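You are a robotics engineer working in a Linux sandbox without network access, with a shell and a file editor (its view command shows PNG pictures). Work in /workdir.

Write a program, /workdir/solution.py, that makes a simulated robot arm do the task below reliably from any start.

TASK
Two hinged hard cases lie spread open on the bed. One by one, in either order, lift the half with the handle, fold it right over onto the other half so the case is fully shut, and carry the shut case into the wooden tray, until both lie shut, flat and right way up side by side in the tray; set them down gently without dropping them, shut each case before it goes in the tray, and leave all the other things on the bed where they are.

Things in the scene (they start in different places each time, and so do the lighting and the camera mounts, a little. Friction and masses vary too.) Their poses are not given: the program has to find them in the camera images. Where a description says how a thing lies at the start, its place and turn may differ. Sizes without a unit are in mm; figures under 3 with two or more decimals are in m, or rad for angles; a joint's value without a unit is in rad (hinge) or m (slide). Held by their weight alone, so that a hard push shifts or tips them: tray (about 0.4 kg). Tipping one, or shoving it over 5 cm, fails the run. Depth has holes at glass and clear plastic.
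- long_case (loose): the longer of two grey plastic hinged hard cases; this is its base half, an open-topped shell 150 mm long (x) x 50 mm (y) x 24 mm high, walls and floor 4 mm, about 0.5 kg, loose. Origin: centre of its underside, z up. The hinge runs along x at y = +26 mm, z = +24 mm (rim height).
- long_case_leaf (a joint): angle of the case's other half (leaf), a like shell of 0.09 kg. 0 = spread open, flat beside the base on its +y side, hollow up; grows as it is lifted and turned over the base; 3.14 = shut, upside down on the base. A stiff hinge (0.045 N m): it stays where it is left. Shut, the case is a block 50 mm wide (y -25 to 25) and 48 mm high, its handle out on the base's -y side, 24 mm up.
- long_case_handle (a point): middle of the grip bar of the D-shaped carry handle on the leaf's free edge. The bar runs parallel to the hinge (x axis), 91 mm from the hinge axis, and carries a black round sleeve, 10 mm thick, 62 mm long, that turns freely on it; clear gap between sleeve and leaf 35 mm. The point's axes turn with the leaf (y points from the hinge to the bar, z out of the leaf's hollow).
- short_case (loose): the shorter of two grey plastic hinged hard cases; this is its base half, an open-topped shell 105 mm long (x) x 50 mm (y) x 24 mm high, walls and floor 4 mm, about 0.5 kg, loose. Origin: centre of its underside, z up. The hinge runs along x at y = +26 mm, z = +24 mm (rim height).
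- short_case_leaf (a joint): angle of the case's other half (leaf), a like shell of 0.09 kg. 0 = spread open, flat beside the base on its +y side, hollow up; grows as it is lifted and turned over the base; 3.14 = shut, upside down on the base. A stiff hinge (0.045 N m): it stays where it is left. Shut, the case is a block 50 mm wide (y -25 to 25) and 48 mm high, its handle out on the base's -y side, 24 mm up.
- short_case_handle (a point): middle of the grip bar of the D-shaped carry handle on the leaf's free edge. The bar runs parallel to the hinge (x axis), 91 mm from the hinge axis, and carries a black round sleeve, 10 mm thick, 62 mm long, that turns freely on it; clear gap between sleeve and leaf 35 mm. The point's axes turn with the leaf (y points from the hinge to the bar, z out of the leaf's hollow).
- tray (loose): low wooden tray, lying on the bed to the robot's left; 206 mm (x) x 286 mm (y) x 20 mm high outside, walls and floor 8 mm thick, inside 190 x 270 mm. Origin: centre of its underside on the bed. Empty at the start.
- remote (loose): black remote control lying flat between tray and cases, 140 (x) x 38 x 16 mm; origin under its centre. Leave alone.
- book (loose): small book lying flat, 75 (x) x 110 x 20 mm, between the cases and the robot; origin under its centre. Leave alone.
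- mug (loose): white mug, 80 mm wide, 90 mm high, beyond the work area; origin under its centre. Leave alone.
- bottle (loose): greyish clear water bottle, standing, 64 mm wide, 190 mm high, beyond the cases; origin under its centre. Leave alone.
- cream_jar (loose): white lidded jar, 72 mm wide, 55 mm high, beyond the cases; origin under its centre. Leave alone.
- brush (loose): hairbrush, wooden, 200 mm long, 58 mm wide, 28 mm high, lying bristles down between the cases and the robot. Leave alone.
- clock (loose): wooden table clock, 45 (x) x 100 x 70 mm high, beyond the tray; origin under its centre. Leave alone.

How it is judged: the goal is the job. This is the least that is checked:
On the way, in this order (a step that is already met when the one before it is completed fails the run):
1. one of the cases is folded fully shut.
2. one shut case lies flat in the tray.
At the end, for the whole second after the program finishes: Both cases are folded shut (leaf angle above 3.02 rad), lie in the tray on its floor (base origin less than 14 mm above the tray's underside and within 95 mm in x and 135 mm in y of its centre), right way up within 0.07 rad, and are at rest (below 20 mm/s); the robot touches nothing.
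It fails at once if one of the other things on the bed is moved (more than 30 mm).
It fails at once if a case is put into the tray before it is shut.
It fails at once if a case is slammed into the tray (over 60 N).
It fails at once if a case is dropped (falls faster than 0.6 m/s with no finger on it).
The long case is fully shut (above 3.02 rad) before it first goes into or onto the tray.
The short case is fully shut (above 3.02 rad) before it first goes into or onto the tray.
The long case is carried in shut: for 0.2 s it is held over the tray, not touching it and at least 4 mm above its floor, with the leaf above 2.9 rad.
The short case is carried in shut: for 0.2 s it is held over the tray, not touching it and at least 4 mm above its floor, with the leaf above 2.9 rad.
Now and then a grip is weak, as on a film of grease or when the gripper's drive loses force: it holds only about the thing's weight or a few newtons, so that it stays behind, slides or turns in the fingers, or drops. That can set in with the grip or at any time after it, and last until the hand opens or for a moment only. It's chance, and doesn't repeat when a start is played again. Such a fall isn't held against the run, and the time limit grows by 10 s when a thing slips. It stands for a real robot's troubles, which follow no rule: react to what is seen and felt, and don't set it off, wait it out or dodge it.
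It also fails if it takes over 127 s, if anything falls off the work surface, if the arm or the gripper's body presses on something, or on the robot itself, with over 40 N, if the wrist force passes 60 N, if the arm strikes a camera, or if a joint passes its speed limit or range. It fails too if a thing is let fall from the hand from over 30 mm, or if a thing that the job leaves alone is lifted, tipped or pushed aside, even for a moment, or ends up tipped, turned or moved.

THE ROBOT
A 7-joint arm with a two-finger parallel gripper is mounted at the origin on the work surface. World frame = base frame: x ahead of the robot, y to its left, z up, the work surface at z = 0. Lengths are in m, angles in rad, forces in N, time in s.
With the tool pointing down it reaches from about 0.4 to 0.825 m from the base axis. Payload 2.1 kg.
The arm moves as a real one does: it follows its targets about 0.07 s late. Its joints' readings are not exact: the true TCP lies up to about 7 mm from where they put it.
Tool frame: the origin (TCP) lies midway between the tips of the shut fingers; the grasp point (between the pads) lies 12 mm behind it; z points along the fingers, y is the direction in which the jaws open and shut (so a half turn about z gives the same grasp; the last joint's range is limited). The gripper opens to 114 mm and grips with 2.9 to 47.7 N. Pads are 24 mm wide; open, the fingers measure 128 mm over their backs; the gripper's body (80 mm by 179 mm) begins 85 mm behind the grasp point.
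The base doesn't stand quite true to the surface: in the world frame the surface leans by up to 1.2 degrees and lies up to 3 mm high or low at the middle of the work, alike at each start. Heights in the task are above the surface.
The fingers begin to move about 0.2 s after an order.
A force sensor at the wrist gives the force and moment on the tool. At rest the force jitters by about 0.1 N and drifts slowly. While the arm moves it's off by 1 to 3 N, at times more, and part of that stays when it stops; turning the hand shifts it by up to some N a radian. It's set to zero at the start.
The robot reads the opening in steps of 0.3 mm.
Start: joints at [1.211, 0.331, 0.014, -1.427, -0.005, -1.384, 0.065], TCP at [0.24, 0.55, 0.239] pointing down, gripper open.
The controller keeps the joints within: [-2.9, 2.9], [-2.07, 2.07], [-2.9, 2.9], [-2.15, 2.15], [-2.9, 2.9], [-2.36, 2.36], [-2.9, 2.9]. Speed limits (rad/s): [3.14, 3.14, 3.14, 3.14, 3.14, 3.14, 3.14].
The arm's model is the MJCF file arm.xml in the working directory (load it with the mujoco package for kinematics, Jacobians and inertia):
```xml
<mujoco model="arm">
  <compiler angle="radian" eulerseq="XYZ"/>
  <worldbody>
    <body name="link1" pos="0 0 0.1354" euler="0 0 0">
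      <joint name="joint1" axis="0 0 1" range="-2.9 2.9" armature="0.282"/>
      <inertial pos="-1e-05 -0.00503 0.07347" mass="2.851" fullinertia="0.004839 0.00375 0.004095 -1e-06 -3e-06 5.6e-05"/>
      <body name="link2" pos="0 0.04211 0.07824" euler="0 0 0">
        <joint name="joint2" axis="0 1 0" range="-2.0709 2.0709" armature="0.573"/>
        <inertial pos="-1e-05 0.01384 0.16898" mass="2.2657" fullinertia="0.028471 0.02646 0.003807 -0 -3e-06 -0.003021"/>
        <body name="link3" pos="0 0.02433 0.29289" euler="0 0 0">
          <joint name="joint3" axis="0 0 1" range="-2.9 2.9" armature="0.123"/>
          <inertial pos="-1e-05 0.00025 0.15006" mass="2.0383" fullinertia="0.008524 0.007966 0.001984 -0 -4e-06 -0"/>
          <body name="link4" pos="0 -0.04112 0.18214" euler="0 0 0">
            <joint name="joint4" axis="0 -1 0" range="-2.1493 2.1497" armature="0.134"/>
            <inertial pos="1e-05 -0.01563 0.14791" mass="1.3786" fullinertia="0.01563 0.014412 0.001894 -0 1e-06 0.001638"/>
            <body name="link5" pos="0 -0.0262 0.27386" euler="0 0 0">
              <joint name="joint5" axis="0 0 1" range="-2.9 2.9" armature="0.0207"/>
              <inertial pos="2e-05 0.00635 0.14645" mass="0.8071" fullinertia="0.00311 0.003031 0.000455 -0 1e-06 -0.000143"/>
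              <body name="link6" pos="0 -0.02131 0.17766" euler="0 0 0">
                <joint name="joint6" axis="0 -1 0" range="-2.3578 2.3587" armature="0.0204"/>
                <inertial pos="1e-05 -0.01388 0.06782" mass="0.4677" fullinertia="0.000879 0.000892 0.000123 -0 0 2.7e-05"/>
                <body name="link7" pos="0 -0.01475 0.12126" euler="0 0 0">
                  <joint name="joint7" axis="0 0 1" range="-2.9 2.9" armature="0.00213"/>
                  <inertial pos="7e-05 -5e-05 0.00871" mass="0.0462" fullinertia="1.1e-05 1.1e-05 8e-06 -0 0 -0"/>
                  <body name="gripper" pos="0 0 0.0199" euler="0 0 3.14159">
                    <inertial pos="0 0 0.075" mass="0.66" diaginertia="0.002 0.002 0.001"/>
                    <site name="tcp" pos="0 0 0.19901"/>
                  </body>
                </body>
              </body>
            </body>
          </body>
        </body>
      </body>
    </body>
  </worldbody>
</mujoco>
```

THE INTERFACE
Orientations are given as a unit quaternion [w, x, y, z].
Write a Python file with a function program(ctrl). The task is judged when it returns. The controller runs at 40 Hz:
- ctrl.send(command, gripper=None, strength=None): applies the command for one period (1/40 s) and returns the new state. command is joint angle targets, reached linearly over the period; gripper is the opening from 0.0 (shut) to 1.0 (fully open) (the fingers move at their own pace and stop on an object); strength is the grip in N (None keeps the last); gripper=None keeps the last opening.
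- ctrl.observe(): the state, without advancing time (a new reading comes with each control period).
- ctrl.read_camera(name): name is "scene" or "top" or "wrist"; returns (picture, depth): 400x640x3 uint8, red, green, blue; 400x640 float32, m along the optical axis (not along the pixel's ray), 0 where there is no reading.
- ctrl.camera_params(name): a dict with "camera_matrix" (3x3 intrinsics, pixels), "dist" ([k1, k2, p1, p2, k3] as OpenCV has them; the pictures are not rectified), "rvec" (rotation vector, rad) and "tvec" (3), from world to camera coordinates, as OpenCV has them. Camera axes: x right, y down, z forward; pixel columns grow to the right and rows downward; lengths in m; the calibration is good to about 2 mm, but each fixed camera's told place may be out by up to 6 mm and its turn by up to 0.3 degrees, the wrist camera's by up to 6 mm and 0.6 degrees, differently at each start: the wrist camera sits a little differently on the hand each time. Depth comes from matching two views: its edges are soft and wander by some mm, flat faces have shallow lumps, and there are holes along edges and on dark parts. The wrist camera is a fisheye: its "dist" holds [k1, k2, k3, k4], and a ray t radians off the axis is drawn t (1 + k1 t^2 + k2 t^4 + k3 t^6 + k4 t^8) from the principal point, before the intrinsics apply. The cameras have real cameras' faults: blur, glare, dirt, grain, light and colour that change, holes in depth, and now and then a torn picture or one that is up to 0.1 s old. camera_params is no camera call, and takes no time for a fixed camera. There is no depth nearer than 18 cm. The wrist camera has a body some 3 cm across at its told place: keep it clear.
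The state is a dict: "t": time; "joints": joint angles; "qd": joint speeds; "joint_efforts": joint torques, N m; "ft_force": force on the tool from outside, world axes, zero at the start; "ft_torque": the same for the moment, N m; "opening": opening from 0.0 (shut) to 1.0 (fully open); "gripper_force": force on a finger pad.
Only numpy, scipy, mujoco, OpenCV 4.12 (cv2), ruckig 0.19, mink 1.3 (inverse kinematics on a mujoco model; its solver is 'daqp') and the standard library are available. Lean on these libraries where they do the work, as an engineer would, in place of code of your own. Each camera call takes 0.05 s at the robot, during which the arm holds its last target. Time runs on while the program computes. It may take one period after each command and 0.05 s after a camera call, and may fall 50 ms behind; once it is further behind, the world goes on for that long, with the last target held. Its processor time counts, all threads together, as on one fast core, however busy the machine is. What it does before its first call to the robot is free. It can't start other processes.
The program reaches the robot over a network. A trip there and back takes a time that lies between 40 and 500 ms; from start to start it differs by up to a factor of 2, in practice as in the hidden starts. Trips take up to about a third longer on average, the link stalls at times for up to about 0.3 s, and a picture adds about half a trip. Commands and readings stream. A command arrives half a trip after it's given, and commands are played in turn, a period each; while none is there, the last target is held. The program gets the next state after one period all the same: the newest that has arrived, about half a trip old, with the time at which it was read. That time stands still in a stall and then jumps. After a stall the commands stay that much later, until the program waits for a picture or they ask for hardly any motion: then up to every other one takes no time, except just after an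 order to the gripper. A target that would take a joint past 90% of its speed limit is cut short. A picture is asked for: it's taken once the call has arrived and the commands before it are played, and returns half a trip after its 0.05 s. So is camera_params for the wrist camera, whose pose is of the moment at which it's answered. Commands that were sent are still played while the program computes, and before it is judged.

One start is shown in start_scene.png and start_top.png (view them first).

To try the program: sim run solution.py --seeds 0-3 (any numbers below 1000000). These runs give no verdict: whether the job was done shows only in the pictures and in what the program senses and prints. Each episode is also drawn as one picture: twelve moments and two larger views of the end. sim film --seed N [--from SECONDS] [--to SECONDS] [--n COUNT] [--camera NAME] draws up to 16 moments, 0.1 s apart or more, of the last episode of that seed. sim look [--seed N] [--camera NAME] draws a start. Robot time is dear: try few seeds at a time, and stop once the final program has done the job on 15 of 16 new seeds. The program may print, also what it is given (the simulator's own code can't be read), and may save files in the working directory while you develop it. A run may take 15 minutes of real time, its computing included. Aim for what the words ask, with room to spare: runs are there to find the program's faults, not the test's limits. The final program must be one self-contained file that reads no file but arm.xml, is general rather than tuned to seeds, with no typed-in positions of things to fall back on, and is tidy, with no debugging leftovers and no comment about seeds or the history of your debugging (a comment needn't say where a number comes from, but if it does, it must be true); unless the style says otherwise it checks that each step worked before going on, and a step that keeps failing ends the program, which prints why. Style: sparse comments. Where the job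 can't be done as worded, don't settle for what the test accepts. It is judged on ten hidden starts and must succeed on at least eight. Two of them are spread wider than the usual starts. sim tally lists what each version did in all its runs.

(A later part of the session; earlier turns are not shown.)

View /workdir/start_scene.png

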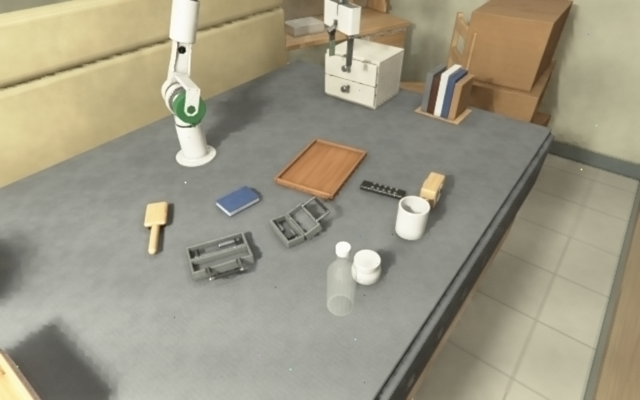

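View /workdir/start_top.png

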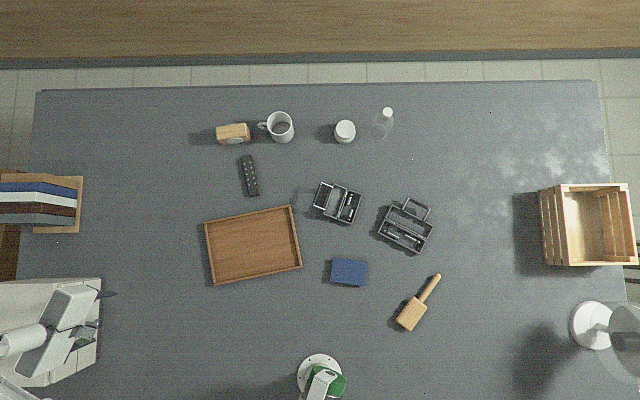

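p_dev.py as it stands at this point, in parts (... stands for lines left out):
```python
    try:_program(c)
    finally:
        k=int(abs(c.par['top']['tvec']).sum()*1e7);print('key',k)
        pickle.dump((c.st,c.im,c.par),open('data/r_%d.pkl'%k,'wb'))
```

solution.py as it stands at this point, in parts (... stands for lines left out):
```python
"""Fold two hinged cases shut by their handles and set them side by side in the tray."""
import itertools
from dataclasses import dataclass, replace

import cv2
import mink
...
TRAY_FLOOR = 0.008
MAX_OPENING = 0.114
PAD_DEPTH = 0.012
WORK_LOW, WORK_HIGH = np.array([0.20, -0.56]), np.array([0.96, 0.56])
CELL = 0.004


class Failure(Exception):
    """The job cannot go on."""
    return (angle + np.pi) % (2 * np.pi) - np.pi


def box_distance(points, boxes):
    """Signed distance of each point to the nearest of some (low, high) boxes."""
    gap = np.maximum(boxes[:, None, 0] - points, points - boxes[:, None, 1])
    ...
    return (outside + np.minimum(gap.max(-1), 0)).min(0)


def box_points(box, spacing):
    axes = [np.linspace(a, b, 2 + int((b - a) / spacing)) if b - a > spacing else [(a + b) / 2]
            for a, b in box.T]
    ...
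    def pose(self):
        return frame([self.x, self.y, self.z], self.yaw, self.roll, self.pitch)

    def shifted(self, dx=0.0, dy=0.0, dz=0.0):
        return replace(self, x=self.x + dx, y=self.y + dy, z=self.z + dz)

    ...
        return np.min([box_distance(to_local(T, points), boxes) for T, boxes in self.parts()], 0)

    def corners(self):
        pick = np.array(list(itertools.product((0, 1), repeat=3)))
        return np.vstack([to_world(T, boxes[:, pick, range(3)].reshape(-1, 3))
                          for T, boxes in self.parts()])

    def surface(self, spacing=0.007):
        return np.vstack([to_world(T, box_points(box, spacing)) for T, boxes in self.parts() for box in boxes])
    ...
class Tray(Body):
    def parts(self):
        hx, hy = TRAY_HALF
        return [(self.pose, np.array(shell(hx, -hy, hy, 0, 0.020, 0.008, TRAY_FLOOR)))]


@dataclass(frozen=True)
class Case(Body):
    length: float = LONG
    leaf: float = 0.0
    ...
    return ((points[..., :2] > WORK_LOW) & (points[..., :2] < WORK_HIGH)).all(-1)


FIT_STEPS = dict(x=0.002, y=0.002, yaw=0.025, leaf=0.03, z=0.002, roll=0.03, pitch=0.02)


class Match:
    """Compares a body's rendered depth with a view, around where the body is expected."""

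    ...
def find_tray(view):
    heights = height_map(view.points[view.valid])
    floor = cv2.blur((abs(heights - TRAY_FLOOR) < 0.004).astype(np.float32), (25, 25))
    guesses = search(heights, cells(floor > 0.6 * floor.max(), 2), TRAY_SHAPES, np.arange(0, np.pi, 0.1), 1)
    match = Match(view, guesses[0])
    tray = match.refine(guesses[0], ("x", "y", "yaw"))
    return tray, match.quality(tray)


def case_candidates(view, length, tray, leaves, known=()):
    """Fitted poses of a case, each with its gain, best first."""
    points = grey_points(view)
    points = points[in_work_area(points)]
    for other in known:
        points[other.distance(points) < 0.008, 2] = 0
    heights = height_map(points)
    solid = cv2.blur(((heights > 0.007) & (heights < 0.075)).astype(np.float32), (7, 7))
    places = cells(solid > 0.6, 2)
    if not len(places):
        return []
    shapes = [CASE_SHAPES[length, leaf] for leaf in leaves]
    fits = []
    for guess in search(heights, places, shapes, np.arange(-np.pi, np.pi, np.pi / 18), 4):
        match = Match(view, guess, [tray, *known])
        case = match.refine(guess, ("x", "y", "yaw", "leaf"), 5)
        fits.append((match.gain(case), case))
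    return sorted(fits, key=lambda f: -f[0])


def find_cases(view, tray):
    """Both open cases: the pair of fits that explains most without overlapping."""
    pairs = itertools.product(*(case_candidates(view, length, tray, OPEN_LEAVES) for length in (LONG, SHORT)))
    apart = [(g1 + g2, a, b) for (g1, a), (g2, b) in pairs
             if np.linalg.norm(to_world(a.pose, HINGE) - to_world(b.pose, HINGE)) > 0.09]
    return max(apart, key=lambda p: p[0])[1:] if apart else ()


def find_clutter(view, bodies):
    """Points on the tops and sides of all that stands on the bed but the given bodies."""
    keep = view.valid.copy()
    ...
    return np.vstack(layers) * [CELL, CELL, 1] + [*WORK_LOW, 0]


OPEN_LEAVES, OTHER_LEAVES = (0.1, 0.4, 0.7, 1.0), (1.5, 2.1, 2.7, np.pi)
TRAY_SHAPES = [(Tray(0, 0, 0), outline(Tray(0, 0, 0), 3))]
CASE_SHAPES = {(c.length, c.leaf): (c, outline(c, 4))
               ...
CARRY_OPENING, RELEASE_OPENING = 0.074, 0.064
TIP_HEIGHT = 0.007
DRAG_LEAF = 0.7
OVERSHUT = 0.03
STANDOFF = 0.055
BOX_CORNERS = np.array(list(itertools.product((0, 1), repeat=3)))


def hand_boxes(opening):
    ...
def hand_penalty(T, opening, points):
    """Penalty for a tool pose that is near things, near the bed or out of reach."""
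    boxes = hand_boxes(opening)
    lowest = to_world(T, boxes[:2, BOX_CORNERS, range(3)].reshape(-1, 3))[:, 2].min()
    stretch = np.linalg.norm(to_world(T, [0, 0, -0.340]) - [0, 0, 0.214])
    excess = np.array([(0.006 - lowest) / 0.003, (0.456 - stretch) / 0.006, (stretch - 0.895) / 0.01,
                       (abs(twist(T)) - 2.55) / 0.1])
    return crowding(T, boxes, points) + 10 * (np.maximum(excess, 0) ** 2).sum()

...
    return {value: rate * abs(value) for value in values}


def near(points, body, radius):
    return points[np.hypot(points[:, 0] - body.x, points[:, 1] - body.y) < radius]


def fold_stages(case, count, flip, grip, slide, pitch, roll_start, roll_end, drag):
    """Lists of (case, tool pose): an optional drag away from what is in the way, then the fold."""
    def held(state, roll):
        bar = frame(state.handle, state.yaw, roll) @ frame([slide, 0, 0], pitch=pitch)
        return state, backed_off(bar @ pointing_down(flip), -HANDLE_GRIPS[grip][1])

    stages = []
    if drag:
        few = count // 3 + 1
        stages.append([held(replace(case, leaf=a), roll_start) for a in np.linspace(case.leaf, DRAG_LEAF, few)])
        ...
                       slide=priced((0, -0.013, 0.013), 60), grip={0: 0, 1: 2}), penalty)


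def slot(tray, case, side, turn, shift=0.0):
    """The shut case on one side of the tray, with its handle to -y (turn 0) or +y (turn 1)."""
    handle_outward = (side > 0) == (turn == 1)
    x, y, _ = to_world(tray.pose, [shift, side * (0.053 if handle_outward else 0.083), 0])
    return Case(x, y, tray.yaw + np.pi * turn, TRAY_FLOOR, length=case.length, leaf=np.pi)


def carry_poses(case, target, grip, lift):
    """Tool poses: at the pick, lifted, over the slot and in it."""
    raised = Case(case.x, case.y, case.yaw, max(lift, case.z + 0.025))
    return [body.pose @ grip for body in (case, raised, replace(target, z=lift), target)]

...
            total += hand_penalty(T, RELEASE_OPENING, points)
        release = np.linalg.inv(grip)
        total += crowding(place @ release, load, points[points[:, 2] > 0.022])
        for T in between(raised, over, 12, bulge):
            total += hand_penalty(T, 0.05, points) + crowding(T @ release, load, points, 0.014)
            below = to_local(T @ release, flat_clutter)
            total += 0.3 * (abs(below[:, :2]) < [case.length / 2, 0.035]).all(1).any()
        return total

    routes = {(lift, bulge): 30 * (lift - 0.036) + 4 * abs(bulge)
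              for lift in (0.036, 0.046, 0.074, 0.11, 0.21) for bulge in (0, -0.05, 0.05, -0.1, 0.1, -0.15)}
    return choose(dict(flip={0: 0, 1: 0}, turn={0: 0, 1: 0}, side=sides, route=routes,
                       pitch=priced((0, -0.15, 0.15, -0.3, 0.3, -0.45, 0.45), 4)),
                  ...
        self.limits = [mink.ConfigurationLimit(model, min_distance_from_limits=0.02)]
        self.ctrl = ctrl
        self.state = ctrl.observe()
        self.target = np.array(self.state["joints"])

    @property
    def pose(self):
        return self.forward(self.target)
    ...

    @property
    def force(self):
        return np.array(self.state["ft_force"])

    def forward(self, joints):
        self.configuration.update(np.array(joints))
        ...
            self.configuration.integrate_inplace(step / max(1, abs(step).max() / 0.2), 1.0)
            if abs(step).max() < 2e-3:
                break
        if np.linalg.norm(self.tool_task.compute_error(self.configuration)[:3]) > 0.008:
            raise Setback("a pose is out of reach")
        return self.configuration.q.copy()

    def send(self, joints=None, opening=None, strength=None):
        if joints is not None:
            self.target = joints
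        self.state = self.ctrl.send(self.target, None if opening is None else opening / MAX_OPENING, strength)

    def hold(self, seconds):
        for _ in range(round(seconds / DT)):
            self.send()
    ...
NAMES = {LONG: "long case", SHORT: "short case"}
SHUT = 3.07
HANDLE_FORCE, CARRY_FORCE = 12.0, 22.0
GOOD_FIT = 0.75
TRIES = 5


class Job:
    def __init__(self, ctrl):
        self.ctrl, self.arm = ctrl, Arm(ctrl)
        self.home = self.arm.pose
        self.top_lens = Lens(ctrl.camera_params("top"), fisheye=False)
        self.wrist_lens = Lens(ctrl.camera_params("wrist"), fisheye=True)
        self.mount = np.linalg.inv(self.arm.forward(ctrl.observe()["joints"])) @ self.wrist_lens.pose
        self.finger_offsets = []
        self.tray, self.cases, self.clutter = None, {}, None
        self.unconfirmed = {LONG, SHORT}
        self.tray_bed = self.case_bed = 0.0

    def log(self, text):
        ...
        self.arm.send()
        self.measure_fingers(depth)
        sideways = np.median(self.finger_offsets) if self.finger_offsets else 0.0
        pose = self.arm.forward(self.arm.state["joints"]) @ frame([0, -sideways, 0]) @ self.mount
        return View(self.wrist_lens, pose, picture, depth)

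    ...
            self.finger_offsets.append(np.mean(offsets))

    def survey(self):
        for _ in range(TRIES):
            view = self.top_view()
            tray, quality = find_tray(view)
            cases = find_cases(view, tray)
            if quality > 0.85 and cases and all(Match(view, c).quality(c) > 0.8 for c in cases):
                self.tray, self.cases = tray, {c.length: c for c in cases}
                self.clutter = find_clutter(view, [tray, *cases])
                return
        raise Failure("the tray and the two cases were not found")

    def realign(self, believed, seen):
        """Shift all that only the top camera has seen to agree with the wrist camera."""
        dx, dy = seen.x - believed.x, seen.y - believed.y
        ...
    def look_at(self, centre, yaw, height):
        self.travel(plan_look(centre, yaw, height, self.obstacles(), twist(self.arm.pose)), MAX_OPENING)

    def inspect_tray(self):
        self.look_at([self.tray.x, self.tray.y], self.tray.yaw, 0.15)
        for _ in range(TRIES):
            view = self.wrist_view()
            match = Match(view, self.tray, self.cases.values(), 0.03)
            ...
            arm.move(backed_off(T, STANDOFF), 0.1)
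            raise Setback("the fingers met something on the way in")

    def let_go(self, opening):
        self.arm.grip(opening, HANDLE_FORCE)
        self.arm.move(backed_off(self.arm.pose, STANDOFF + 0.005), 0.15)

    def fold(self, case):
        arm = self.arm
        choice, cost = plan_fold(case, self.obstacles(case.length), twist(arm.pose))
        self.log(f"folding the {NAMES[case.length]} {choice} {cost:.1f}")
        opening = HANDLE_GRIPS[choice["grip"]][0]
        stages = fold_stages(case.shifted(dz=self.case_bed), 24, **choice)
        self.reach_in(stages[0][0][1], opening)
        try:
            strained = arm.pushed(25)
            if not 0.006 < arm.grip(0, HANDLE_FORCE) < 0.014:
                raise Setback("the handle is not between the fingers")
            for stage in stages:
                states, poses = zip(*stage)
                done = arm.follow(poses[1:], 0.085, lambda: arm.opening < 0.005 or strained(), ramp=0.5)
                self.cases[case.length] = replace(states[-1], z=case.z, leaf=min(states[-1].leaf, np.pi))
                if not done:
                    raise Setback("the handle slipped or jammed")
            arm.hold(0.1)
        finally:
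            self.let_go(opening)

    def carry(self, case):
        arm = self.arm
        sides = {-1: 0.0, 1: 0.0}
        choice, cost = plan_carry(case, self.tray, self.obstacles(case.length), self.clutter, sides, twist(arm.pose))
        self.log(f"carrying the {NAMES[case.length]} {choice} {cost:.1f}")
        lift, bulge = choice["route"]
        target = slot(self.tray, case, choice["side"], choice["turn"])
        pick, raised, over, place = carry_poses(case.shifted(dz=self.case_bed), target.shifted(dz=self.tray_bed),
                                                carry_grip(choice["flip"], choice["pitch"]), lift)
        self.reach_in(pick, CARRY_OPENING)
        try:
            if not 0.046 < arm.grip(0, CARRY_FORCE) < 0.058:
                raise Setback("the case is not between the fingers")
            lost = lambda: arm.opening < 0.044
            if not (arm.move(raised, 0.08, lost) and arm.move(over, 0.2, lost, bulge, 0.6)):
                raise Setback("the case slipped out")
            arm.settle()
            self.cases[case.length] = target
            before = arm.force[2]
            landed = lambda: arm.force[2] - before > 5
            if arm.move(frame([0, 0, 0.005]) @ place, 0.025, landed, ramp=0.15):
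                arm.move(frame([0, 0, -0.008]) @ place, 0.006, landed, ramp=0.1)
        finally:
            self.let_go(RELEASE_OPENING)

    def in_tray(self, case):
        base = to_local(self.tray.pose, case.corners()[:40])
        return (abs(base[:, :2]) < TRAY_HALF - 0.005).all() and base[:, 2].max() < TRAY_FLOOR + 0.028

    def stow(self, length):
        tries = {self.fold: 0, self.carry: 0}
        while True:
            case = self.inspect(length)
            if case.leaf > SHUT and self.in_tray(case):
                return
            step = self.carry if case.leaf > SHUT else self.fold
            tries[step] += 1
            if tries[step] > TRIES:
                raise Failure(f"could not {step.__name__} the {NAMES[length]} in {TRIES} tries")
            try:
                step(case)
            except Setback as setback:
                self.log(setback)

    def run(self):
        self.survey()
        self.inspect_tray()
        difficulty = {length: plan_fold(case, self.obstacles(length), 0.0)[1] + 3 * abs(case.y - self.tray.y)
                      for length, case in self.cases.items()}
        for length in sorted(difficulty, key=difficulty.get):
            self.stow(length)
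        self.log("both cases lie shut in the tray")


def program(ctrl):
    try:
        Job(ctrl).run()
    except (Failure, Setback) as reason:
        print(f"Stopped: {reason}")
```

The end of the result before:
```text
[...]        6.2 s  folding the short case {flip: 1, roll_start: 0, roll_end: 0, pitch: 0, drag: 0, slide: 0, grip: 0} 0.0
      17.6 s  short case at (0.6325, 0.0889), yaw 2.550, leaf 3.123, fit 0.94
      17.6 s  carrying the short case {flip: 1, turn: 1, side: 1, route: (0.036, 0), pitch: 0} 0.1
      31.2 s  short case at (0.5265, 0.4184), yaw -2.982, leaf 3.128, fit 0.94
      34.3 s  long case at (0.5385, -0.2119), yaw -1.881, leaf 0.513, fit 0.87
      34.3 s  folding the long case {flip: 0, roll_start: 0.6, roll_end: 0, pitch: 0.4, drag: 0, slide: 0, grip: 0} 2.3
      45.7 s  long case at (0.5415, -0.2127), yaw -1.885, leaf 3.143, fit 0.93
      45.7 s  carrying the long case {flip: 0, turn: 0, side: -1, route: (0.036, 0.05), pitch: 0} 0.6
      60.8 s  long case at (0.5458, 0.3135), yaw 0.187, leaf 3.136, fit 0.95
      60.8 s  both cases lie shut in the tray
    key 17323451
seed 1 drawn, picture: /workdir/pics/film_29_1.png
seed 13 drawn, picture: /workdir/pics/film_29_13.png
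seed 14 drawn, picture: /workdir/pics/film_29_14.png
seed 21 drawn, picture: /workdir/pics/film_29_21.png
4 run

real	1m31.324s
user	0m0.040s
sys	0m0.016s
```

```bash
cd /workdir; cat > t6.py <<'E'
from solution import *
import pickle
o=pickle.load(open('data/h_17591156.pkl','rb'));im,d,p=o['top'];l=Lens(p,0);v=View(l,l.pose,im,d)
tray,q=find_tray(v);cs=find_cases(v,tray);cl=find_clutter(v,[tray,*cs]);c=replace(cs[1],leaf=np.pi)
B=cl[cl[:,2]>.15];print(to_local(c.pose,B).mean(0))
for flip in (0,1):
  for pitch in (-.45,-.3,-.15,0,.15,.3,.45):
    g=carry_grip(flip,pitch);P=c.pose@g
    print(flip,pitch,'%.1f %.1f'%(hand_penalty(P,.074,cl),hand_penalty(backed_off(P,.055),.074,cl)),['%.1f'%hand_penalty(slot(tray,c,s,t).pose@g,.064,cl) for s in (-1,1) for t in (0,1)], ['%.1f'%hand_penalty(T,.05,cl) for T in between(c.shifted(dz=.036).pose@g,replace(slot(tray,c,1,1),z=.036).pose@g,12)])
E
python t6.py; sim film --seed 21 --from 50 --to 60 --n 12 --camera top
```

```text
[-0.08973142 -0.10076042  0.17411765]
0 -0.45 466.7 490.6 ['0.0', '369.1', '27.6', '5031.0'] ['458.2', '301.3', '247.3', '0.0', '0.0', '0.0', '0.0', '0.0', '0.0', '284.6', '1804.1', '4254.1']
0 -0.3 409.0 428.5 ['0.0', '5.8', '27.6', '2452.5'] ['409.0', '127.2', '56.4', '0.0', '0.0', '0.0', '0.0', '0.0', '0.0', '31.7', '663.7', '1915.5']
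0 -0.15 344.7 345.5 ['0.0', '0.0', '27.6', '749.8'] ['334.0', '89.8', '4.1', '0.0', '0.0', '0.0', '0.0', '0.0', '0.0', '0.0', '63.5', '478.2']
0 0 287.0 287.0 ['0.0', '0.0', '165.0', '26.0'] ['287.0', '89.8', '4.1', '0.0', '0.0', '0.0', '0.0', '0.0', '0.0', '0.0', '0.0', '0.0']
0 0.15 286.9 286.1 ['0.0', '0.0', '1233.3', '0.0'] ['286.9', '89.8', '4.1', '0.0', '0.0', '0.0', '0.0', '0.0', '0.0', '0.0', '0.0', '0.0']
0 0.3 286.9 285.3 ['193.5', '0.0', '3362.6', '0.0'] ['286.9', '89.8', '4.1', '0.0', '0.0', '0.0', '0.0', '0.0', '0.0', '0.0', '0.0', '0.0']
0 0.45 286.9 284.6 ['1000.6', '0.0', '6468.1', '0.0'] ['286.9', '89.8', '4.1', '0.0', '0.0', '0.0', '0.0', '0.0', '0.0', '0.0', '0.0', '0.0']
1 -0.45 179.9 201.6 ['0.0', '369.1', '0.0', '5041.3'] ['171.4', '211.5', '243.3', '0.0', '0.0', '0.0', '0.0', '0.0', '0.0', '284.6', '1804.1', '4264.4']
1 -0.3 122.2 140.2 ['0.0', '5.8', '0.0', '2462.8'] ['122.2', '125.6', '52.3', '0.0', '0.0', '0.0', '0.0', '0.0', '0.0', '31.7', '663.7', '1925.8']
1 -0.15 57.9 57.9 ['0.0', '0.0', '0.0', '760.2'] ['47.2', '41.2', '23.7', '0.0', '0.0', '0.0', '0.0', '0.0', '0.0', '0.0', '63.5', '488.5']
1 0 0.2 0.2 ['0.0', '0.0', '137.4', '36.3'] ['0.2', '2.0', '1.9', '0.0', '0.0', '0.0', '0.0', '0.0', '0.0', '0.0', '0.0', '10.3']
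1 0.15 0.0 0.0 ['0.0', '0.0', '1205.7', '10.3'] ['0.0', '0.0', '0.0', '0.0', '0.0', '0.0', '0.0', '0.0', '0.0', '0.0', '0.0', '10.3']
1 0.3 0.0 0.0 ['193.5', '0.0', '3335.0', '10.3'] ['0.0', '0.0', '0.0', '0.0', '0.0', '0.0', '0.0', '0.0', '0.0', '0.0', '0.0', '10.3']
1 0.45 0.0 0.0 ['1000.6', '0.0', '6440.5', '10.3'] ['0.0', '0.0', '0.0', '0.0', '0.0', '0.0', '0.0', '0.0', '0.0', '0.0', '0.0', '10.3']
picture: /workdir/pics/part_0_21.png
```

```bash
cd /workdir; python - <<'E'
def sub(f,*pairs):
    s=open(f).read()
    for a,b in pairs:
        assert s.count(a)==1,(f,a,s.count(a))
        s=s.replace(a,b)
    open(f,'w').write(s)
sub('p_head.py',('np.array([0.20, -0.56]), np.array([0.96, 0.56])','np.array([0.20, -0.60]), np.array([0.96, 0.62])'),
 ('CELL = 0.004\n','CELL = 0.004\nBOX_CORNERS = np.array(list(itertools.product((0, 1), repeat=3)))\n'),
 ('''        pick = np.array(list(itertools.product((0, 1), repeat=3)))
        return np.vstack([to_world(T, boxes[:, pick, range(3)].reshape(-1, 3))
                          for T, boxes in self.parts()])
''','''        return np.vstack([to_world(T, box_corners(boxes)) for T, boxes in self.parts()])
'''),
 ('def box_points(','''def box_corners(boxes):
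    return boxes[:, BOX_CORNERS, range(3)].reshape(-1, 3)


def box_points('''),
 ('''0, 0.020, 0.008, TRAY_FLOOR)))]
''','''0, 0.020, 0.008, TRAY_FLOOR)))]

    def covers(self, points, inset=0.0):
        return bool((abs(to_local(self.pose, points)[..., :2]) < TRAY_HALF - inset).all())
'''))
sub('p_plan.py',('BOX_CORNERS = np.array(list(itertools.product((0, 1), repeat=3)))\n',''),
 ('boxes[:2, BOX_CORNERS, range(3)].reshape(-1, 3)','box_corners(boxes[:2])'),
 ('(abs(twist(T)) - 2.55) / 0.1','(abs(twist(T)) - 2.58) / 0.15'),
 ('''        return state, backed_off(bar''','''        bar[2, 3] += ARC_LIFT * max(np.sin(state.leaf) - np.sin(first_leaf), 0)
        return state, backed_off(bar'''),
 ('''    stages = []
''','''    first_leaf, stages = case.leaf, []
'''),
 ('OVERSHUT = 0.03\n','OVERSHUT = 0.03\nARC_LIFT = 0.003\n'),
 ('max(lift, case.z + 0.025)','max(lift, case.z + 0.04)'),
 ('30 * (lift - 0.036)','30 * (lift - 0.048)'),('(0.036, 0.046, 0.074, 0.11, 0.21)','(0.048, 0.074, 0.11, 0.21)'),
 ('''side, turn, shift=0.0):''','side, turn):'),('[shift, side','[0, side'),
 ('''        for T in between(raised, over, 12, bulge):
            total += hand_penalty(T, 0.05, points) + crowding(T @ release, load, points, 0.014)
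''','''        for T in between(raised, over, 14, bulge):
            total += hand_penalty(T, 0.05, points) + crowding(T @ release, load, points, 0.014)
'''),('total += 0.3 * (abs(below','total += 0.4 * (abs(below'))
sub('p_fit.py',('''def case_candidates(view, length, tray, leaves, known=()):
    """Fitted poses of a case, each with its gain, best first."""
    points = grey_points(view)
    points = points[in_work_area(points)]
    for other in known:
        points[other.distance(points) < 0.008, 2] = 0
    heights = height_map(points)
''','''def case_guesses(points, shapes, count):
    heights = height_map(points)
'''),
('''    shapes = [CASE_SHAPES[length, leaf] for leaf in leaves]
    fits = []
    for guess in search(heights, places, shapes, np.arange(-np.pi, np.pi, np.pi / 18), 4):
        match = Match(view, guess, [tray, *known])
        case = match.refine(guess, ("x", "y", "yaw", "leaf"), 5)
        fits.append((match.gain(case), case))
    return sorted(fits, key=lambda f: -f[0])
''','''    return search(heights, places, [(s, OUTLINES[s]) for s in shapes], np.arange(-np.pi, np.pi, np.pi / 18), count)
'''),
('''    pairs = itertools.product(*(case_candidates(view, length, tray, OPEN_LEAVES) for length in (LONG, SHORT)))
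    apart = [(g1 + g2, a, b) for (g1, a), (g2, b) in pairs
''','''    points, fits = grey_points(view), {LONG: [], SHORT: []}
    for length in fits:
        for guess in case_guesses(points, [s for s in CASE_SHAPES[length] if s.leaf < 1.2], 4):
            match = Match(view, guess, [tray])
            case = match.refine(guess, FLAT, 5)
            fits[length].append((match.gain(case), case))
    apart = [(g1 + g2, a, b) for (g1, a), (g2, b) in itertools.product(*fits.values())
'''),
('''def find_clutter(''','''def fit_case(view, guess, others):
    """The case near a guess, with its gain and fit quality; it is tilted only if it plainly is."""
    match = Match(view, guess, others, 0.03)
    floor = TRAY_FLOOR if others[0].covers(guess.pose[:3, 3], 0.03) else 0.0
    fits = [match.refine(replace(guess, z=floor, roll=0.0, pitch=0.0), FLAT)]
    if match.quality(fits[0]) < SURE_FIT:
        fits.append(match.refine(guess, FLAT + TILT))
        if guess.leaf > 2.6:
            fits.append(match.refine(replace(guess, leaf=np.pi), FLAT[:3] + TILT))
    gain, case = max(((match.gain(c) * bias, c) for c, bias in zip(fits, (1, 0.92, 0.96))
                      if c.leaf < np.pi + 0.06), key=lambda f: f[0], default=(0, guess))
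    return gain, case, match.quality(case)


def refind_case(view, guess, others):
    """Like fit_case, for a case that may have moved or turned some way from the guess."""
    points = near(grey_points(view), guess, 0.22)
    for other in others[1:]:
        points[other.distance(points) < 0.008, 2] = 0
    guesses = [guess] + case_guesses(points, CASE_SHAPES[guess.length], 2)
    return max((fit_case(view, g, others) for g in guesses), key=lambda f: f[0])


def find_clutter('''),
('''    guesses = search(heights, cells(floor > 0.6 * floor.max(), 2), TRAY_SHAPES, np''','''    shapes = [(TRAY_SHAPE, OUTLINES[TRAY_SHAPE])]
    guesses = search(heights, cells(floor >= 0.6 * floor.max(), 2), shapes, np'''),
('''match.refine(guesses[0], ("x", "y", "yaw"))''','match.refine(guesses[0], FLAT[:3])'),
('''roll=0.03, pitch=0.02)
''','''roll=0.03, pitch=0.02)
FLAT, TILT = ("x", "y", "yaw", "leaf"), ("z", "roll", "pitch")
GOOD_FIT, SURE_FIT = 0.75, 0.84
'''))
s=open('p_fit.py').read()
s=s[:s.index('OPEN_LEAVES, OTHER')]+'''TRAY_SHAPE = Tray(0, 0, 0)
CASE_SHAPES = {length: [Case(0, 0, 0, length=length, leaf=a) for a in (0.1, 0.4, 0.7, 1.0, 1.5, 2.1, 2.7, np.pi)]
               + [Case(0, 0, 0, 0.012, length=length, leaf=np.pi)] for length in (LONG, SHORT)}
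OUTLINES = {shape: outline(shape, 4) for shape in (TRAY_SHAPE, *CASE_SHAPES[LONG], *CASE_SHAPES[SHORT])}

'''
open('p_fit.py','w').write(s)
nr='''def near(points, body, radius):
    return points[np.hypot(points[:, 0] - body.x, points[:, 1] - body.y) < radius]


'''
sub('p_plan.py',(nr,''));sub('p_head.py',('def box_distance(',nr+'def box_distance('))
sub('p_arm.py',('''        self.target = np.array(self.state["joints"])
''','''        self.target = np.array(self.state["joints"])
        self.forces = deque([self.state["ft_force"]], 5)
'''),('''        return np.array(self.state["ft_force"])
''','''        return np.median(self.forces, 0)

    @property
    def sensed_pose(self):
        return self.forward(self.state["joints"])
'''),('''MAX_OPENING, strength)
''','''MAX_OPENING, strength)
        self.forces.append(self.state["ft_force"])
'''),('''        if np.linalg.norm(self.tool_task.compute_error(self.configuration)[:3]) > 0.008:
''','''        error = self.tool_task.compute_error(self.configuration)
        if np.linalg.norm(error[:3]) > 0.008 or np.linalg.norm(error[3:]) > 0.15:
'''))
sub('p_head.py',('import itertools\n','import itertools\nfrom collections import deque\n'))
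s=open('p_job.py').read()
a=s.index('    def inspect_tray');b=s.index('    # Acting')
s=s[:a]+'''    def fit_tray(self, view):
        match = Match(view, self.tray, self.cases.values(), 0.03)
        tray = match.refine(self.tray, FLAT[:3], 6)
        return tray if match.quality(tray) > GOOD_FIT else None

    def inspect_tray(self):
        self.look_at([self.tray.x, self.tray.y], self.tray.yaw, 0.15)
        for _ in range(TRIES):
            view = self.wrist_view()
            if tray := self.fit_tray(view):
                self.realign(self.tray, tray)
                self.tray, self.tray_bed = tray, view.bed_height(tray)
                return
        raise Failure("the wrist camera does not find the tray")

    def inspect(self, length, disturbed):
        """Measure a case from close by; if it was disturbed, search for it as well."""
        guess = self.cases[length]
        for attempt in range(4):
            unsure = disturbed or attempt > 1
            centre = to_world(guess.pose, [0, 0.035 if guess.leaf < 1.5 else -0.01, 0])
            height = 0.15 + 0.02 * attempt if unsure else max(0.115, guess.handle[2] + 0.04)
            self.look_at(centre[:2], guess.yaw, height)
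            view = self.wrist_view()
            if disturbed and self.tray.covers(centre, -0.06):
                self.tray = self.fit_tray(view) or self.tray
            others = [self.tray] + [c for c in self.cases.values() if c.length != length]
            _, case, quality = (refind_case if unsure else fit_case)(view, guess, others)
            self.log(f"{NAMES[length]} at ({case.x:.3f}, {case.y:.3f}, {case.z:.3f}), yaw {wrap(case.yaw):.2f}, "
                     f"tilt {case.tilt:.2f}, leaf {case.leaf:.2f}, fit {quality:.2f}")
            if quality > GOOD_FIT:
                if length in self.unconfirmed:
                    self.realign(guess, case)
                    self.unconfirmed.remove(length)
                self.cases[length], self.case_bed = case, view.bed_height(case)
                return case
            if quality > 0.5:
                guess = case
        raise Failure(f"the {NAMES[length]} is lost, or lies in a way that cannot be handled")

'''+s[b:]
a=s.index('    def let_go');b=s.index('def program')
s=s[:a]+'''    def let_go(self, opening):
        if self.arm.grip(opening, None) < opening - 0.006:
            raise Failure("the fingers do not open")
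        self.arm.move(backed_off(self.arm.pose, STANDOFF + 0.005), 0.15)

    def rise(self):
        """Go straight up, clear of a leaf at any angle."""
        T = self.arm.pose
        T[2, 3] = max(T[2, 3], 0.15)
        self.arm.move(T, 0.2)

    def fold(self, case):
        arm = self.arm
        choice, cost = plan_fold(case, self.obstacles(case.length), twist(arm.pose))
        self.log(f"folding the {NAMES[case.length]} {choice} {cost:.1f}")
        if cost > NO_ROOM:
            raise Failure(f"there is no room to fold the {NAMES[case.length]}")
        opening = HANDLE_GRIPS[choice["grip"]][0]
        stages = fold_stages(case.shifted(dz=self.case_bed), 24, **choice)
        self.reach_in(stages[0][0][1], opening)
        try:
            strained = arm.pushed(25)
            if not 0.006 < arm.grip(0, HANDLE_FORCE) < 0.014:
                raise Setback("the handle is not between the fingers")
            for stage in stages:
                states, poses = zip(*stage)
                done = arm.follow(poses[1:], 0.085, lambda: arm.opening < 0.005 or strained(), ramp=0.5)
                here = (arm.pose if done else arm.sensed_pose)[:3, 3]
                state = states[np.argmin([np.linalg.norm(T[:3, 3] - here) for T in poses])]
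                self.cases[case.length] = replace(state, z=case.z, leaf=min(state.leaf, np.pi))
                if not done:
                    raise Setback("the handle slipped or jammed")
            arm.hold(0.1)
        finally:
            self.let_go(opening)

    def haul(self, case, grip, goal, speed, unloaded, bulge=0.0):
        """Move the held case, and stop as soon as its weight is no longer felt."""
        arm = self.arm

        def holding():
            held = arm.opening > 0.044 and arm.force[2] < unloaded - MIN_WEIGHT
            if held:
                T = arm.sensed_pose @ np.linalg.inv(grip)
                self.cases[case.length] = Case(*T[:2, 3], np.arctan2(T[1, 0], T[0, 0]), length=case.length, leaf=np.pi)
            return held

        for _ in range(TRIES):
            arrived = arm.move(goal, speed, lambda: not holding(), bulge, 0.6)
            arm.settle()
            if not holding():
                break
            if arrived:
                return
            bulge /= 2
        raise Setback("the case slipped")

    def set_down(self, T, unloaded):
        """Lower the case towards T until most of its weight is carried from below."""
        arm = self.arm
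        landed = lambda: arm.force[2] > unloaded - 1.5 or arm.opening < 0.044
        if arm.move(frame([0, 0, 0.006]) @ T, 0.03, landed, ramp=0.15):
            arm.move(frame([0, 0, -0.012]) @ T, 0.007, landed, ramp=0.1)
        arm.hold(0.1)
        return landed()

    def carry(self, case):
        arm = self.arm
        # The first case goes to the far side, so that the second need not pass over it.
        sides = {side: 0.0 if self.stowed else 1.0 - side * np.sign(np.cos(self.tray.yaw)) for side in (-1, 1)}
        choice, cost = plan_carry(case, self.tray, self.obstacles(case.length), self.clutter, sides, twist(arm.pose))
        self.log(f"carrying the {NAMES[case.length]} {choice} {cost:.1f}")
        if cost > NO_ROOM:
            raise Failure(f"there is no room to carry the {NAMES[case.length]} into the tray")
        lift, bulge = choice["route"]
        grip = carry_grip(choice["flip"], choice["pitch"])
        target = slot(self.tray, case, choice["side"], choice["turn"])
        pick, raised, over, place = carry_poses(case, target, grip, lift)
        pick, raised = (frame([0, 0, self.case_bed]) @ T for T in (pick, raised))
        over, place = (frame([0, 0, self.tray_bed]) @ T for T in (over, place))
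        self.reach_in(pick, CARRY_OPENING)
        unloaded = arm.force[2]
        try:
            if not 0.046 < arm.grip(0, CARRY_FORCE) < 0.058:
                raise Setback("the case is not between the fingers")
            arm.move(raised, 0.08, lambda: arm.opening < 0.044)
            arm.settle()
            self.haul(case, grip, over, 0.15, unloaded, bulge)
            self.cases[case.length] = target
            if not self.set_down(place, unloaded):
                raise Failure("the tray's floor was not felt")
        except Setback:
            if arm.opening > 0.044 and arm.force[2] < unloaded - 1.5:
                down = arm.pose
                down[2, 3] = grip[2, 3] + self.case_bed + 0.006
                self.set_down(down, unloaded)
            self.let_go(RELEASE_OPENING if arm.opening > 0.044 else arm.opening)
            raise
        self.let_go(RELEASE_OPENING)

    def lies_in_tray(self, case):
        base = to_world(case.pose, box_corners(case.parts()[0][1]))
        return self.tray.covers(base, 0.005) and case.tilt < 0.05 and abs(case.z - TRAY_FLOOR) < 0.004

    def stow(self, length):
        tries = {self.fold: 0, self.carry: 0}
        disturbed = False
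        while True:
            case = self.inspect(length, disturbed)
            if case.leaf > SHUT and self.lies_in_tray(case) and not disturbed:
                self.stowed.append(length)
                return
            step = self.carry if case.leaf > SHUT else self.fold
            tries[step] += 1
            if tries[step] > TRIES:
                raise Failure(f"could not {step.__name__} the {NAMES[length]} in {TRIES} tries")
            try:
                step(case)
                disturbed = False
            except Setback as setback:
                self.log(setback)
                self.rise()
                disturbed = True

    def run(self):
        self.survey()
        self.inspect_tray()

        def difficulty(length):
            """The case nearer the tray goes first, unless the other is much in its way."""
            case = self.cases[length]
            return plan_fold(case, self.obstacles(length), 0.0)[1] + 25 * abs(case.y - self.tray.y)

        for length in sorted(self.cases, key=difficulty):
            self.stow(length)
        self.log("both cases lie shut in the tray")


'''+s[b:]
s=s.replace('GOOD_FIT = 0.75\n','MIN_WEIGHT = 2.5\nNO_ROOM = 200\n').replace('''        self.unconfirmed = {LONG, SHORT}
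''','''        self.unconfirmed, self.stowed = {LONG, SHORT}, []
''').replace("        self.home = self.arm.pose\n","").replace('self.arm.forward(self.arm.state["joints"])','self.arm.sensed_pose')
s=s.replace('''        for _ in range(TRIES):
            view = self.top_view()''','''        for attempt in range(TRIES):
            view = self.top_view()''').replace('''                self.clutter = find_clutter(view, [tray, *cases])
                return
        raise Failure("the tray and the two cases were not found")''','''                self.clutter = find_clutter(view, [tray, *cases])
                bottle_seen = self.clutter[:, 2].max(initial=0) > 0.15
                if bottle_seen or attempt > 1:
                    return
        raise Failure("the tray and the two cases were not found")''')
open('p_job.py','w').write(s)
sub('p_head.py',('''    def shifted(''','''    @property
    def tilt(self):
        return np.hypot(self.roll, self.pitch)

    def shifted('''))
E
cat > p_dev.py <<'E'

_program=program
def program(ctrl):
    import pickle,time,os
    class C:
        st=[];im=[];par={};n=0;k=None;fault=None
        def observe(s):return ctrl.observe()
        def camera_params(s,n):
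            s.par[n]=ctrl.camera_params(n);return s.par[n]
        def send(s,q,g=None,f=None):
            if FAULT:
                if g==0 and f:
                    s.n+=1;s.fault=FAULT.get(s.n);s.k=0;s.f=f
                elif g: s.fault=None
                if s.fault:
                    s.k+=1;t0,dur,kind=s.fault
                    if s.k==int(t0*40):
                        print('INJECT',s.fault,ctrl.observe()['t'])
                        if kind=='weak':f=2.9
                        else:g=kind
                    if s.k==int((t0+dur)*40):g,f=0,s.f
            r=ctrl.send(q,g,f);s.st.append((np.array(q),g,f,r));return r
        def read_camera(s,n):
            r=ctrl.read_camera(n);s.im.append((n,r,ctrl.observe()));return r
    c=C();q0=np.array(ctrl.observe()['joints'])
    try:_program(c)
    finally:
        k=int(abs(c.par['top']['tvec']).sum()*1e7);print('key',k)
        pickle.dump((c.st,c.im,c.par),open('data/r_%d.pkl'%k,'wb'))
    a=Arm(ctrl);T=a.pose;T[2,3]=max(T[2,3],.25);a.move(T,.4);a.move(a.forward(q0),.6);a.hold(.1);c.read_camera('top')
    pickle.dump((c.st,c.im,c.par),open('data/r_%d.pkl'%k,'wb'))
E
cat > build.sh <<'E'
cat p_head.py p_view.py p_fit.py p_plan.py p_arm.py p_job.py > solution.py; (cat solution.py p_dev.py; echo "FAULT=${1:-None}") > devrun.py
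E
cat > cmp.py <<'E'
import sys,pickle,numpy as np,cv2,re
out=[]
for sd,k in re.findall(r'seed (\d+): .*?key (\d+)',open(sys.argv[1]).read(),re.S):
    st,im,par=pickle.load(open(f'data/r_{k}.pkl','rb'));T=[i[1][0] for i in im if i[0]=='top']
    a,b=[cv2.resize(x[90:340,140:500,::-1],None,fx=1.3,fy=1.3,interpolation=cv2.INTER_CUBIC) for x in (T[0],T[-1])]
    g=[cv2.cvtColor(x,6).astype(float) for x in (a,b)];g=[np.clip(x/cv2.GaussianBlur(x,(0,0),40)*120,0,255) for x in g]
    d=np.dstack([g[1],g[1],g[0]]).astype(np.uint8);cv2.putText(b,sd,(5,20),0,.7,(0,255,255),2);out.append(np.hstack([b,d]))
if len(out)%2:out.append(out[0]*0)
cv2.imwrite('m.png',np.vstack([np.hstack(out[i:i+2]) for i in range(0,len(out),2)]))
E
sh build.sh; sim run devrun.py --seeds 5,15,24,26,2,19 > o.txt 2>&1; sed "s/'//g" o.txt; python cmp.py o.txt
```

View /workdir/m.png

```text
seed 5: ran (67.32 s, 1.73 s of it while the program computed)
  peaks (forces smoothed over 0.04 s; joint_speed as a share of its limit): {wrist_N: 15.65, joint_speed: 0.36}
  printed:
       6.3 s  long case at (0.535, -0.107, 0.000), yaw 1.97, tilt 0.00, leaf 0.62, fit 0.88
       6.3 s  folding the long case {flip: 1, roll_start: 0, roll_end: 0, pitch: 0, drag: 0, slide: 0, grip: 0} 0.1
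      17.3 s  long case at (0.536, -0.107, 0.000), yaw 1.96, tilt 0.00, leaf 3.13, fit 0.94
      17.3 s  carrying the long case {flip: 1, turn: 0, side: -1, route: (0.048, -0.15), pitch: 0} 1.2
      32.9 s  long case at (0.593, 0.282, 0.008), yaw 3.04, tilt 0.00, leaf 3.14, fit 0.96
      35.8 s  short case at (0.468, -0.311, 0.000), yaw 1.20, tilt 0.00, leaf 0.57, fit 0.87
      35.8 s  folding the short case {flip: 1, roll_start: 0, roll_end: 0, pitch: 0, drag: 0, slide: 0, grip: 0} 0.0
      46.8 s  short case at (0.469, -0.316, 0.000), yaw 1.20, tilt 0.00, leaf 3.13, fit 0.95
      46.8 s  carrying the short case {flip: 1, turn: 0, side: 1, route: (0.048, 0), pitch: 0} 1.5
      63.0 s  short case at (0.580, 0.147, 0.008), yaw 3.05, tilt 0.00, leaf 3.14, fit 0.95
      63.0 s  both cases lie shut in the tray
    key 17371366
seed 15: ran (71.32 s, 1.37 s of it while the program computed)
  peaks (forces smoothed over 0.04 s; joint_speed as a share of its limit): {wrist_N: 13.4, joint_speed: 0.54}
  printed:
       6.1 s  long case at (0.601, -0.078, 0.000), yaw 2.04, tilt 0.00, leaf 0.59, fit 0.89
       6.1 s  folding the long case {flip: 1, roll_start: 0, roll_end: 0, pitch: 0, drag: 0, slide: 0, grip: 0} 0.0
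      17.3 s  long case at (0.602, -0.077, 0.000), yaw 2.03, tilt 0.00, leaf 3.13, fit 0.95
      17.3 s  carrying the long case {flip: 1, turn: 0, side: -1, route: (0.048, -0.15), pitch: 0} 0.6
      33.8 s  long case at (0.509, 0.450, 0.008), yaw 2.95, tilt 0.00, leaf 3.13, fit 0.96
      37.7 s  short case at (0.426, -0.381, 0.000), yaw -0.19, tilt 0.00, leaf 0.05, fit 0.86
      37.7 s  folding the short case {flip: 0, roll_start: 0, roll_end: 0, pitch: 0, drag: 0, slide: 0, grip: 0} 0.0
      49.4 s  short case at (0.429, -0.378, 0.000), yaw -0.18, tilt 0.00, leaf 3.14, fit 0.95
      49.4 s  carrying the short case {flip: 0, turn: 1, side: 1, route: (0.048, 0), pitch: 0} 1.2
      67.2 s  short case at (0.492, 0.347, 0.008), yaw -0.18, tilt 0.00, leaf 3.15, fit 0.94
      67.2 s  both cases lie shut in the tray
    key 17435871
seed 24: ran (79.68 s, 2.59 s of it while the program computed)
  peaks (forces smoothed over 0.04 s; joint_speed as a share of its limit): {wrist_N: 21.55, joint_speed: 0.54}
  printed:
       6.5 s  short case at (0.629, -0.078, 0.001), yaw 2.03, tilt 0.04, leaf 0.44, fit 0.71
       7.9 s  short case at (0.634, -0.085, 0.000), yaw 2.03, tilt 0.00, leaf 0.52, fit 0.89
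       7.9 s  folding the short case {flip: 0, roll_start: 0, roll_end: 0, pitch: 0, drag: 0, slide: 0, grip: 0} 0.7
      23.3 s  short case at (0.634, -0.084, 0.000), yaw 2.02, tilt 0.00, leaf 3.14, fit 0.95
      23.3 s  carrying the short case {flip: 0, turn: 1, side: 1, route: (0.048, 0), pitch: 0} 2.4
      44.8 s  short case at (0.425, 0.292, 0.008), yaw -3.13, tilt 0.00, leaf 3.12, fit 0.95
      47.5 s  long case at (0.500, -0.218, 0.000), yaw 1.74, tilt 0.00, leaf 0.07, fit 0.87
      47.5 s  folding the long case {flip: 1, roll_start: 0, roll_end: 0, pitch: 0, drag: 0, slide: 0, grip: 0} 0.1
      59.4 s  long case at (0.503, -0.218, 0.000), yaw 1.73, tilt 0.00, leaf 3.13, fit 0.96
      59.4 s  carrying the long case {flip: 1, turn: 1, side: -1, route: (0.048, 0), pitch: 0} 1.8
      75.2 s  long case at (0.432, 0.157, 0.008), yaw -3.13, tilt 0.00, leaf 3.14, fit 0.95
      75.2 s  both cases lie shut in the tray
    key 17367811
seed 26: ran (68.98 s, 2.23 s of it while the program computed)
  peaks (forces smoothed over 0.04 s; joint_speed as a share of its limit): {wrist_N: 12.52, joint_speed: 0.35}
  printed:
       6.3 s  long case at (0.622, -0.091, 0.000), yaw 0.10, tilt 0.00, leaf 0.35, fit 0.88
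       6.3 s  folding the long case {flip: 0, roll_start: 0, roll_end: -0.4, pitch: 0, drag: 0, slide: 0, grip: 1} 2.8
      18.7 s  long case at (0.621, -0.092, 0.000), yaw 0.09, tilt 0.00, leaf 3.15, fit 0.95
      18.7 s  carrying the long case {flip: 0, turn: 0, side: 1, route: (0.048, 0), pitch: 0} 1.4
      34.7 s  long case at (0.596, 0.389, 0.008), yaw 0.08, tilt 0.00, leaf 3.15, fit 0.93
      37.7 s  short case at (0.517, -0.280, 0.000), yaw -1.65, tilt 0.00, leaf 0.16, fit 0.89
      37.7 s  folding the short case {flip: 0, roll_start: 0, roll_end: 0, pitch: 0, drag: 0, slide: 0, grip: 0} 0.0
      48.8 s  short case at (0.521, -0.279, 0.000), yaw -1.65, tilt 0.00, leaf 3.15, fit 0.94
      48.8 s  carrying the short case {flip: 0, turn: 0, side: -1, route: (0.048, 0), pitch: 0} 1.5
      64.9 s  short case at (0.605, 0.252, 0.008), yaw 0.05, tilt 0.00, leaf 3.15, fit 0.94
      64.9 s  both cases lie shut in the tray
    key 17668007
seed 2: ran (65.89 s, 1.56 s of it while the program computed)
  peaks (forces smoothed over 0.04 s; joint_speed as a share of its limit): {wrist_N: 16.98, joint_speed: 0.53}
  printed:
       5.8 s  short case at (0.715, -0.010, 0.000), yaw 1.44, tilt 0.00, leaf 0.30, fit 0.86
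       5.8 s  folding the short case {flip: 1, roll_start: 0, roll_end: 0, pitch: 0, drag: 0, slide: 0, grip: 0} 0.0
      16.8 s  short case at (0.717, -0.010, 0.000), yaw 1.44, tilt 0.00, leaf 3.14, fit 0.95
      16.8 s  carrying the short case {flip: 1, turn: 0, side: 1, route: (0.048, 0), pitch: 0} 2.4
      31.5 s  short case at (0.444, 0.130, 0.008), yaw 2.97, tilt 0.00, leaf 3.13, fit 0.94
      33.8 s  long case at (0.587, -0.227, 0.000), yaw -0.90, tilt 0.00, leaf 0.43, fit 0.87
      33.8 s  folding the long case {flip: 0, roll_start: 0, roll_end: 0, pitch: 0, drag: 0, slide: 0, grip: 0} 0.0
      44.7 s  long case at (0.588, -0.226, 0.000), yaw -0.92, tilt 0.00, leaf 3.15, fit 0.94
      44.7 s  carrying the long case {flip: 0, turn: 0, side: -1, route: (0.048, 0.05), pitch: 0} 1.1
      61.0 s  long case at (0.466, 0.262, 0.008), yaw 2.97, tilt 0.00, leaf 3.15, fit 0.95
      61.0 s  both cases lie shut in the tray
    key 17778505
seed 19: ran (64.38 s, 1.23 s of it while the program computed)
  peaks (forces smoothed over 0.04 s; joint_speed as a share of its limit): {wrist_N: 14.47, joint_speed: 0.51}
  printed:
       5.4 s  short case at (0.560, 0.039, 0.000), yaw -1.09, tilt 0.00, leaf 0.09, fit 0.88
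       5.4 s  folding the short case {flip: 0, roll_start: 0, roll_end: 0, pitch: 0, drag: 0, slide: 0, grip: 0} 0.0
      16.6 s  short case at (0.563, 0.043, 0.000), yaw -1.09, tilt 0.00, leaf 3.14, fit 0.94
      16.6 s  carrying the short case {flip: 0, turn: 0, side: 1, route: (0.048, 0), pitch: 0} 0.2
      31.2 s  short case at (0.591, 0.379, 0.008), yaw 0.12, tilt 0.00, leaf 3.13, fit 0.93
      34.0 s  long case at (0.600, -0.149, 0.000), yaw 3.08, tilt 0.00, leaf 0.12, fit 0.87
      34.0 s  folding the long case {flip: 1, roll_start: 0, roll_end: 0, pitch: 0, drag: 0, slide: 0, grip: 0} 0.0
      45.2 s  long case at (0.601, -0.153, 0.000), yaw 3.08, tilt 0.00, leaf 3.13, fit 0.95
      45.2 s  carrying the long case {flip: 1, turn: 1, side: -1, route: (0.048, -0.05), pitch: 0} 0.3
      60.3 s  long case at (0.611, 0.213, 0.008), yaw -3.01, tilt 0.00, leaf 3.12, fit 0.95
      60.3 s  both cases lie shut in the tray
    key 17743787
seed 2 drawn, picture: /workdir/pics/film_35_2.png
seed 5 drawn, picture: /workdir/pics/film_35_5.png
seed 15 drawn, picture: /workdir/pics/film_35_15.png
seed 19 drawn, picture: /workdir/pics/film_35_19.png
seed 24 drawn, picture: /workdir/pics/film_35_24.png
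seed 26 drawn, picture: /workdir/pics/film_35_26.png
6 run
```

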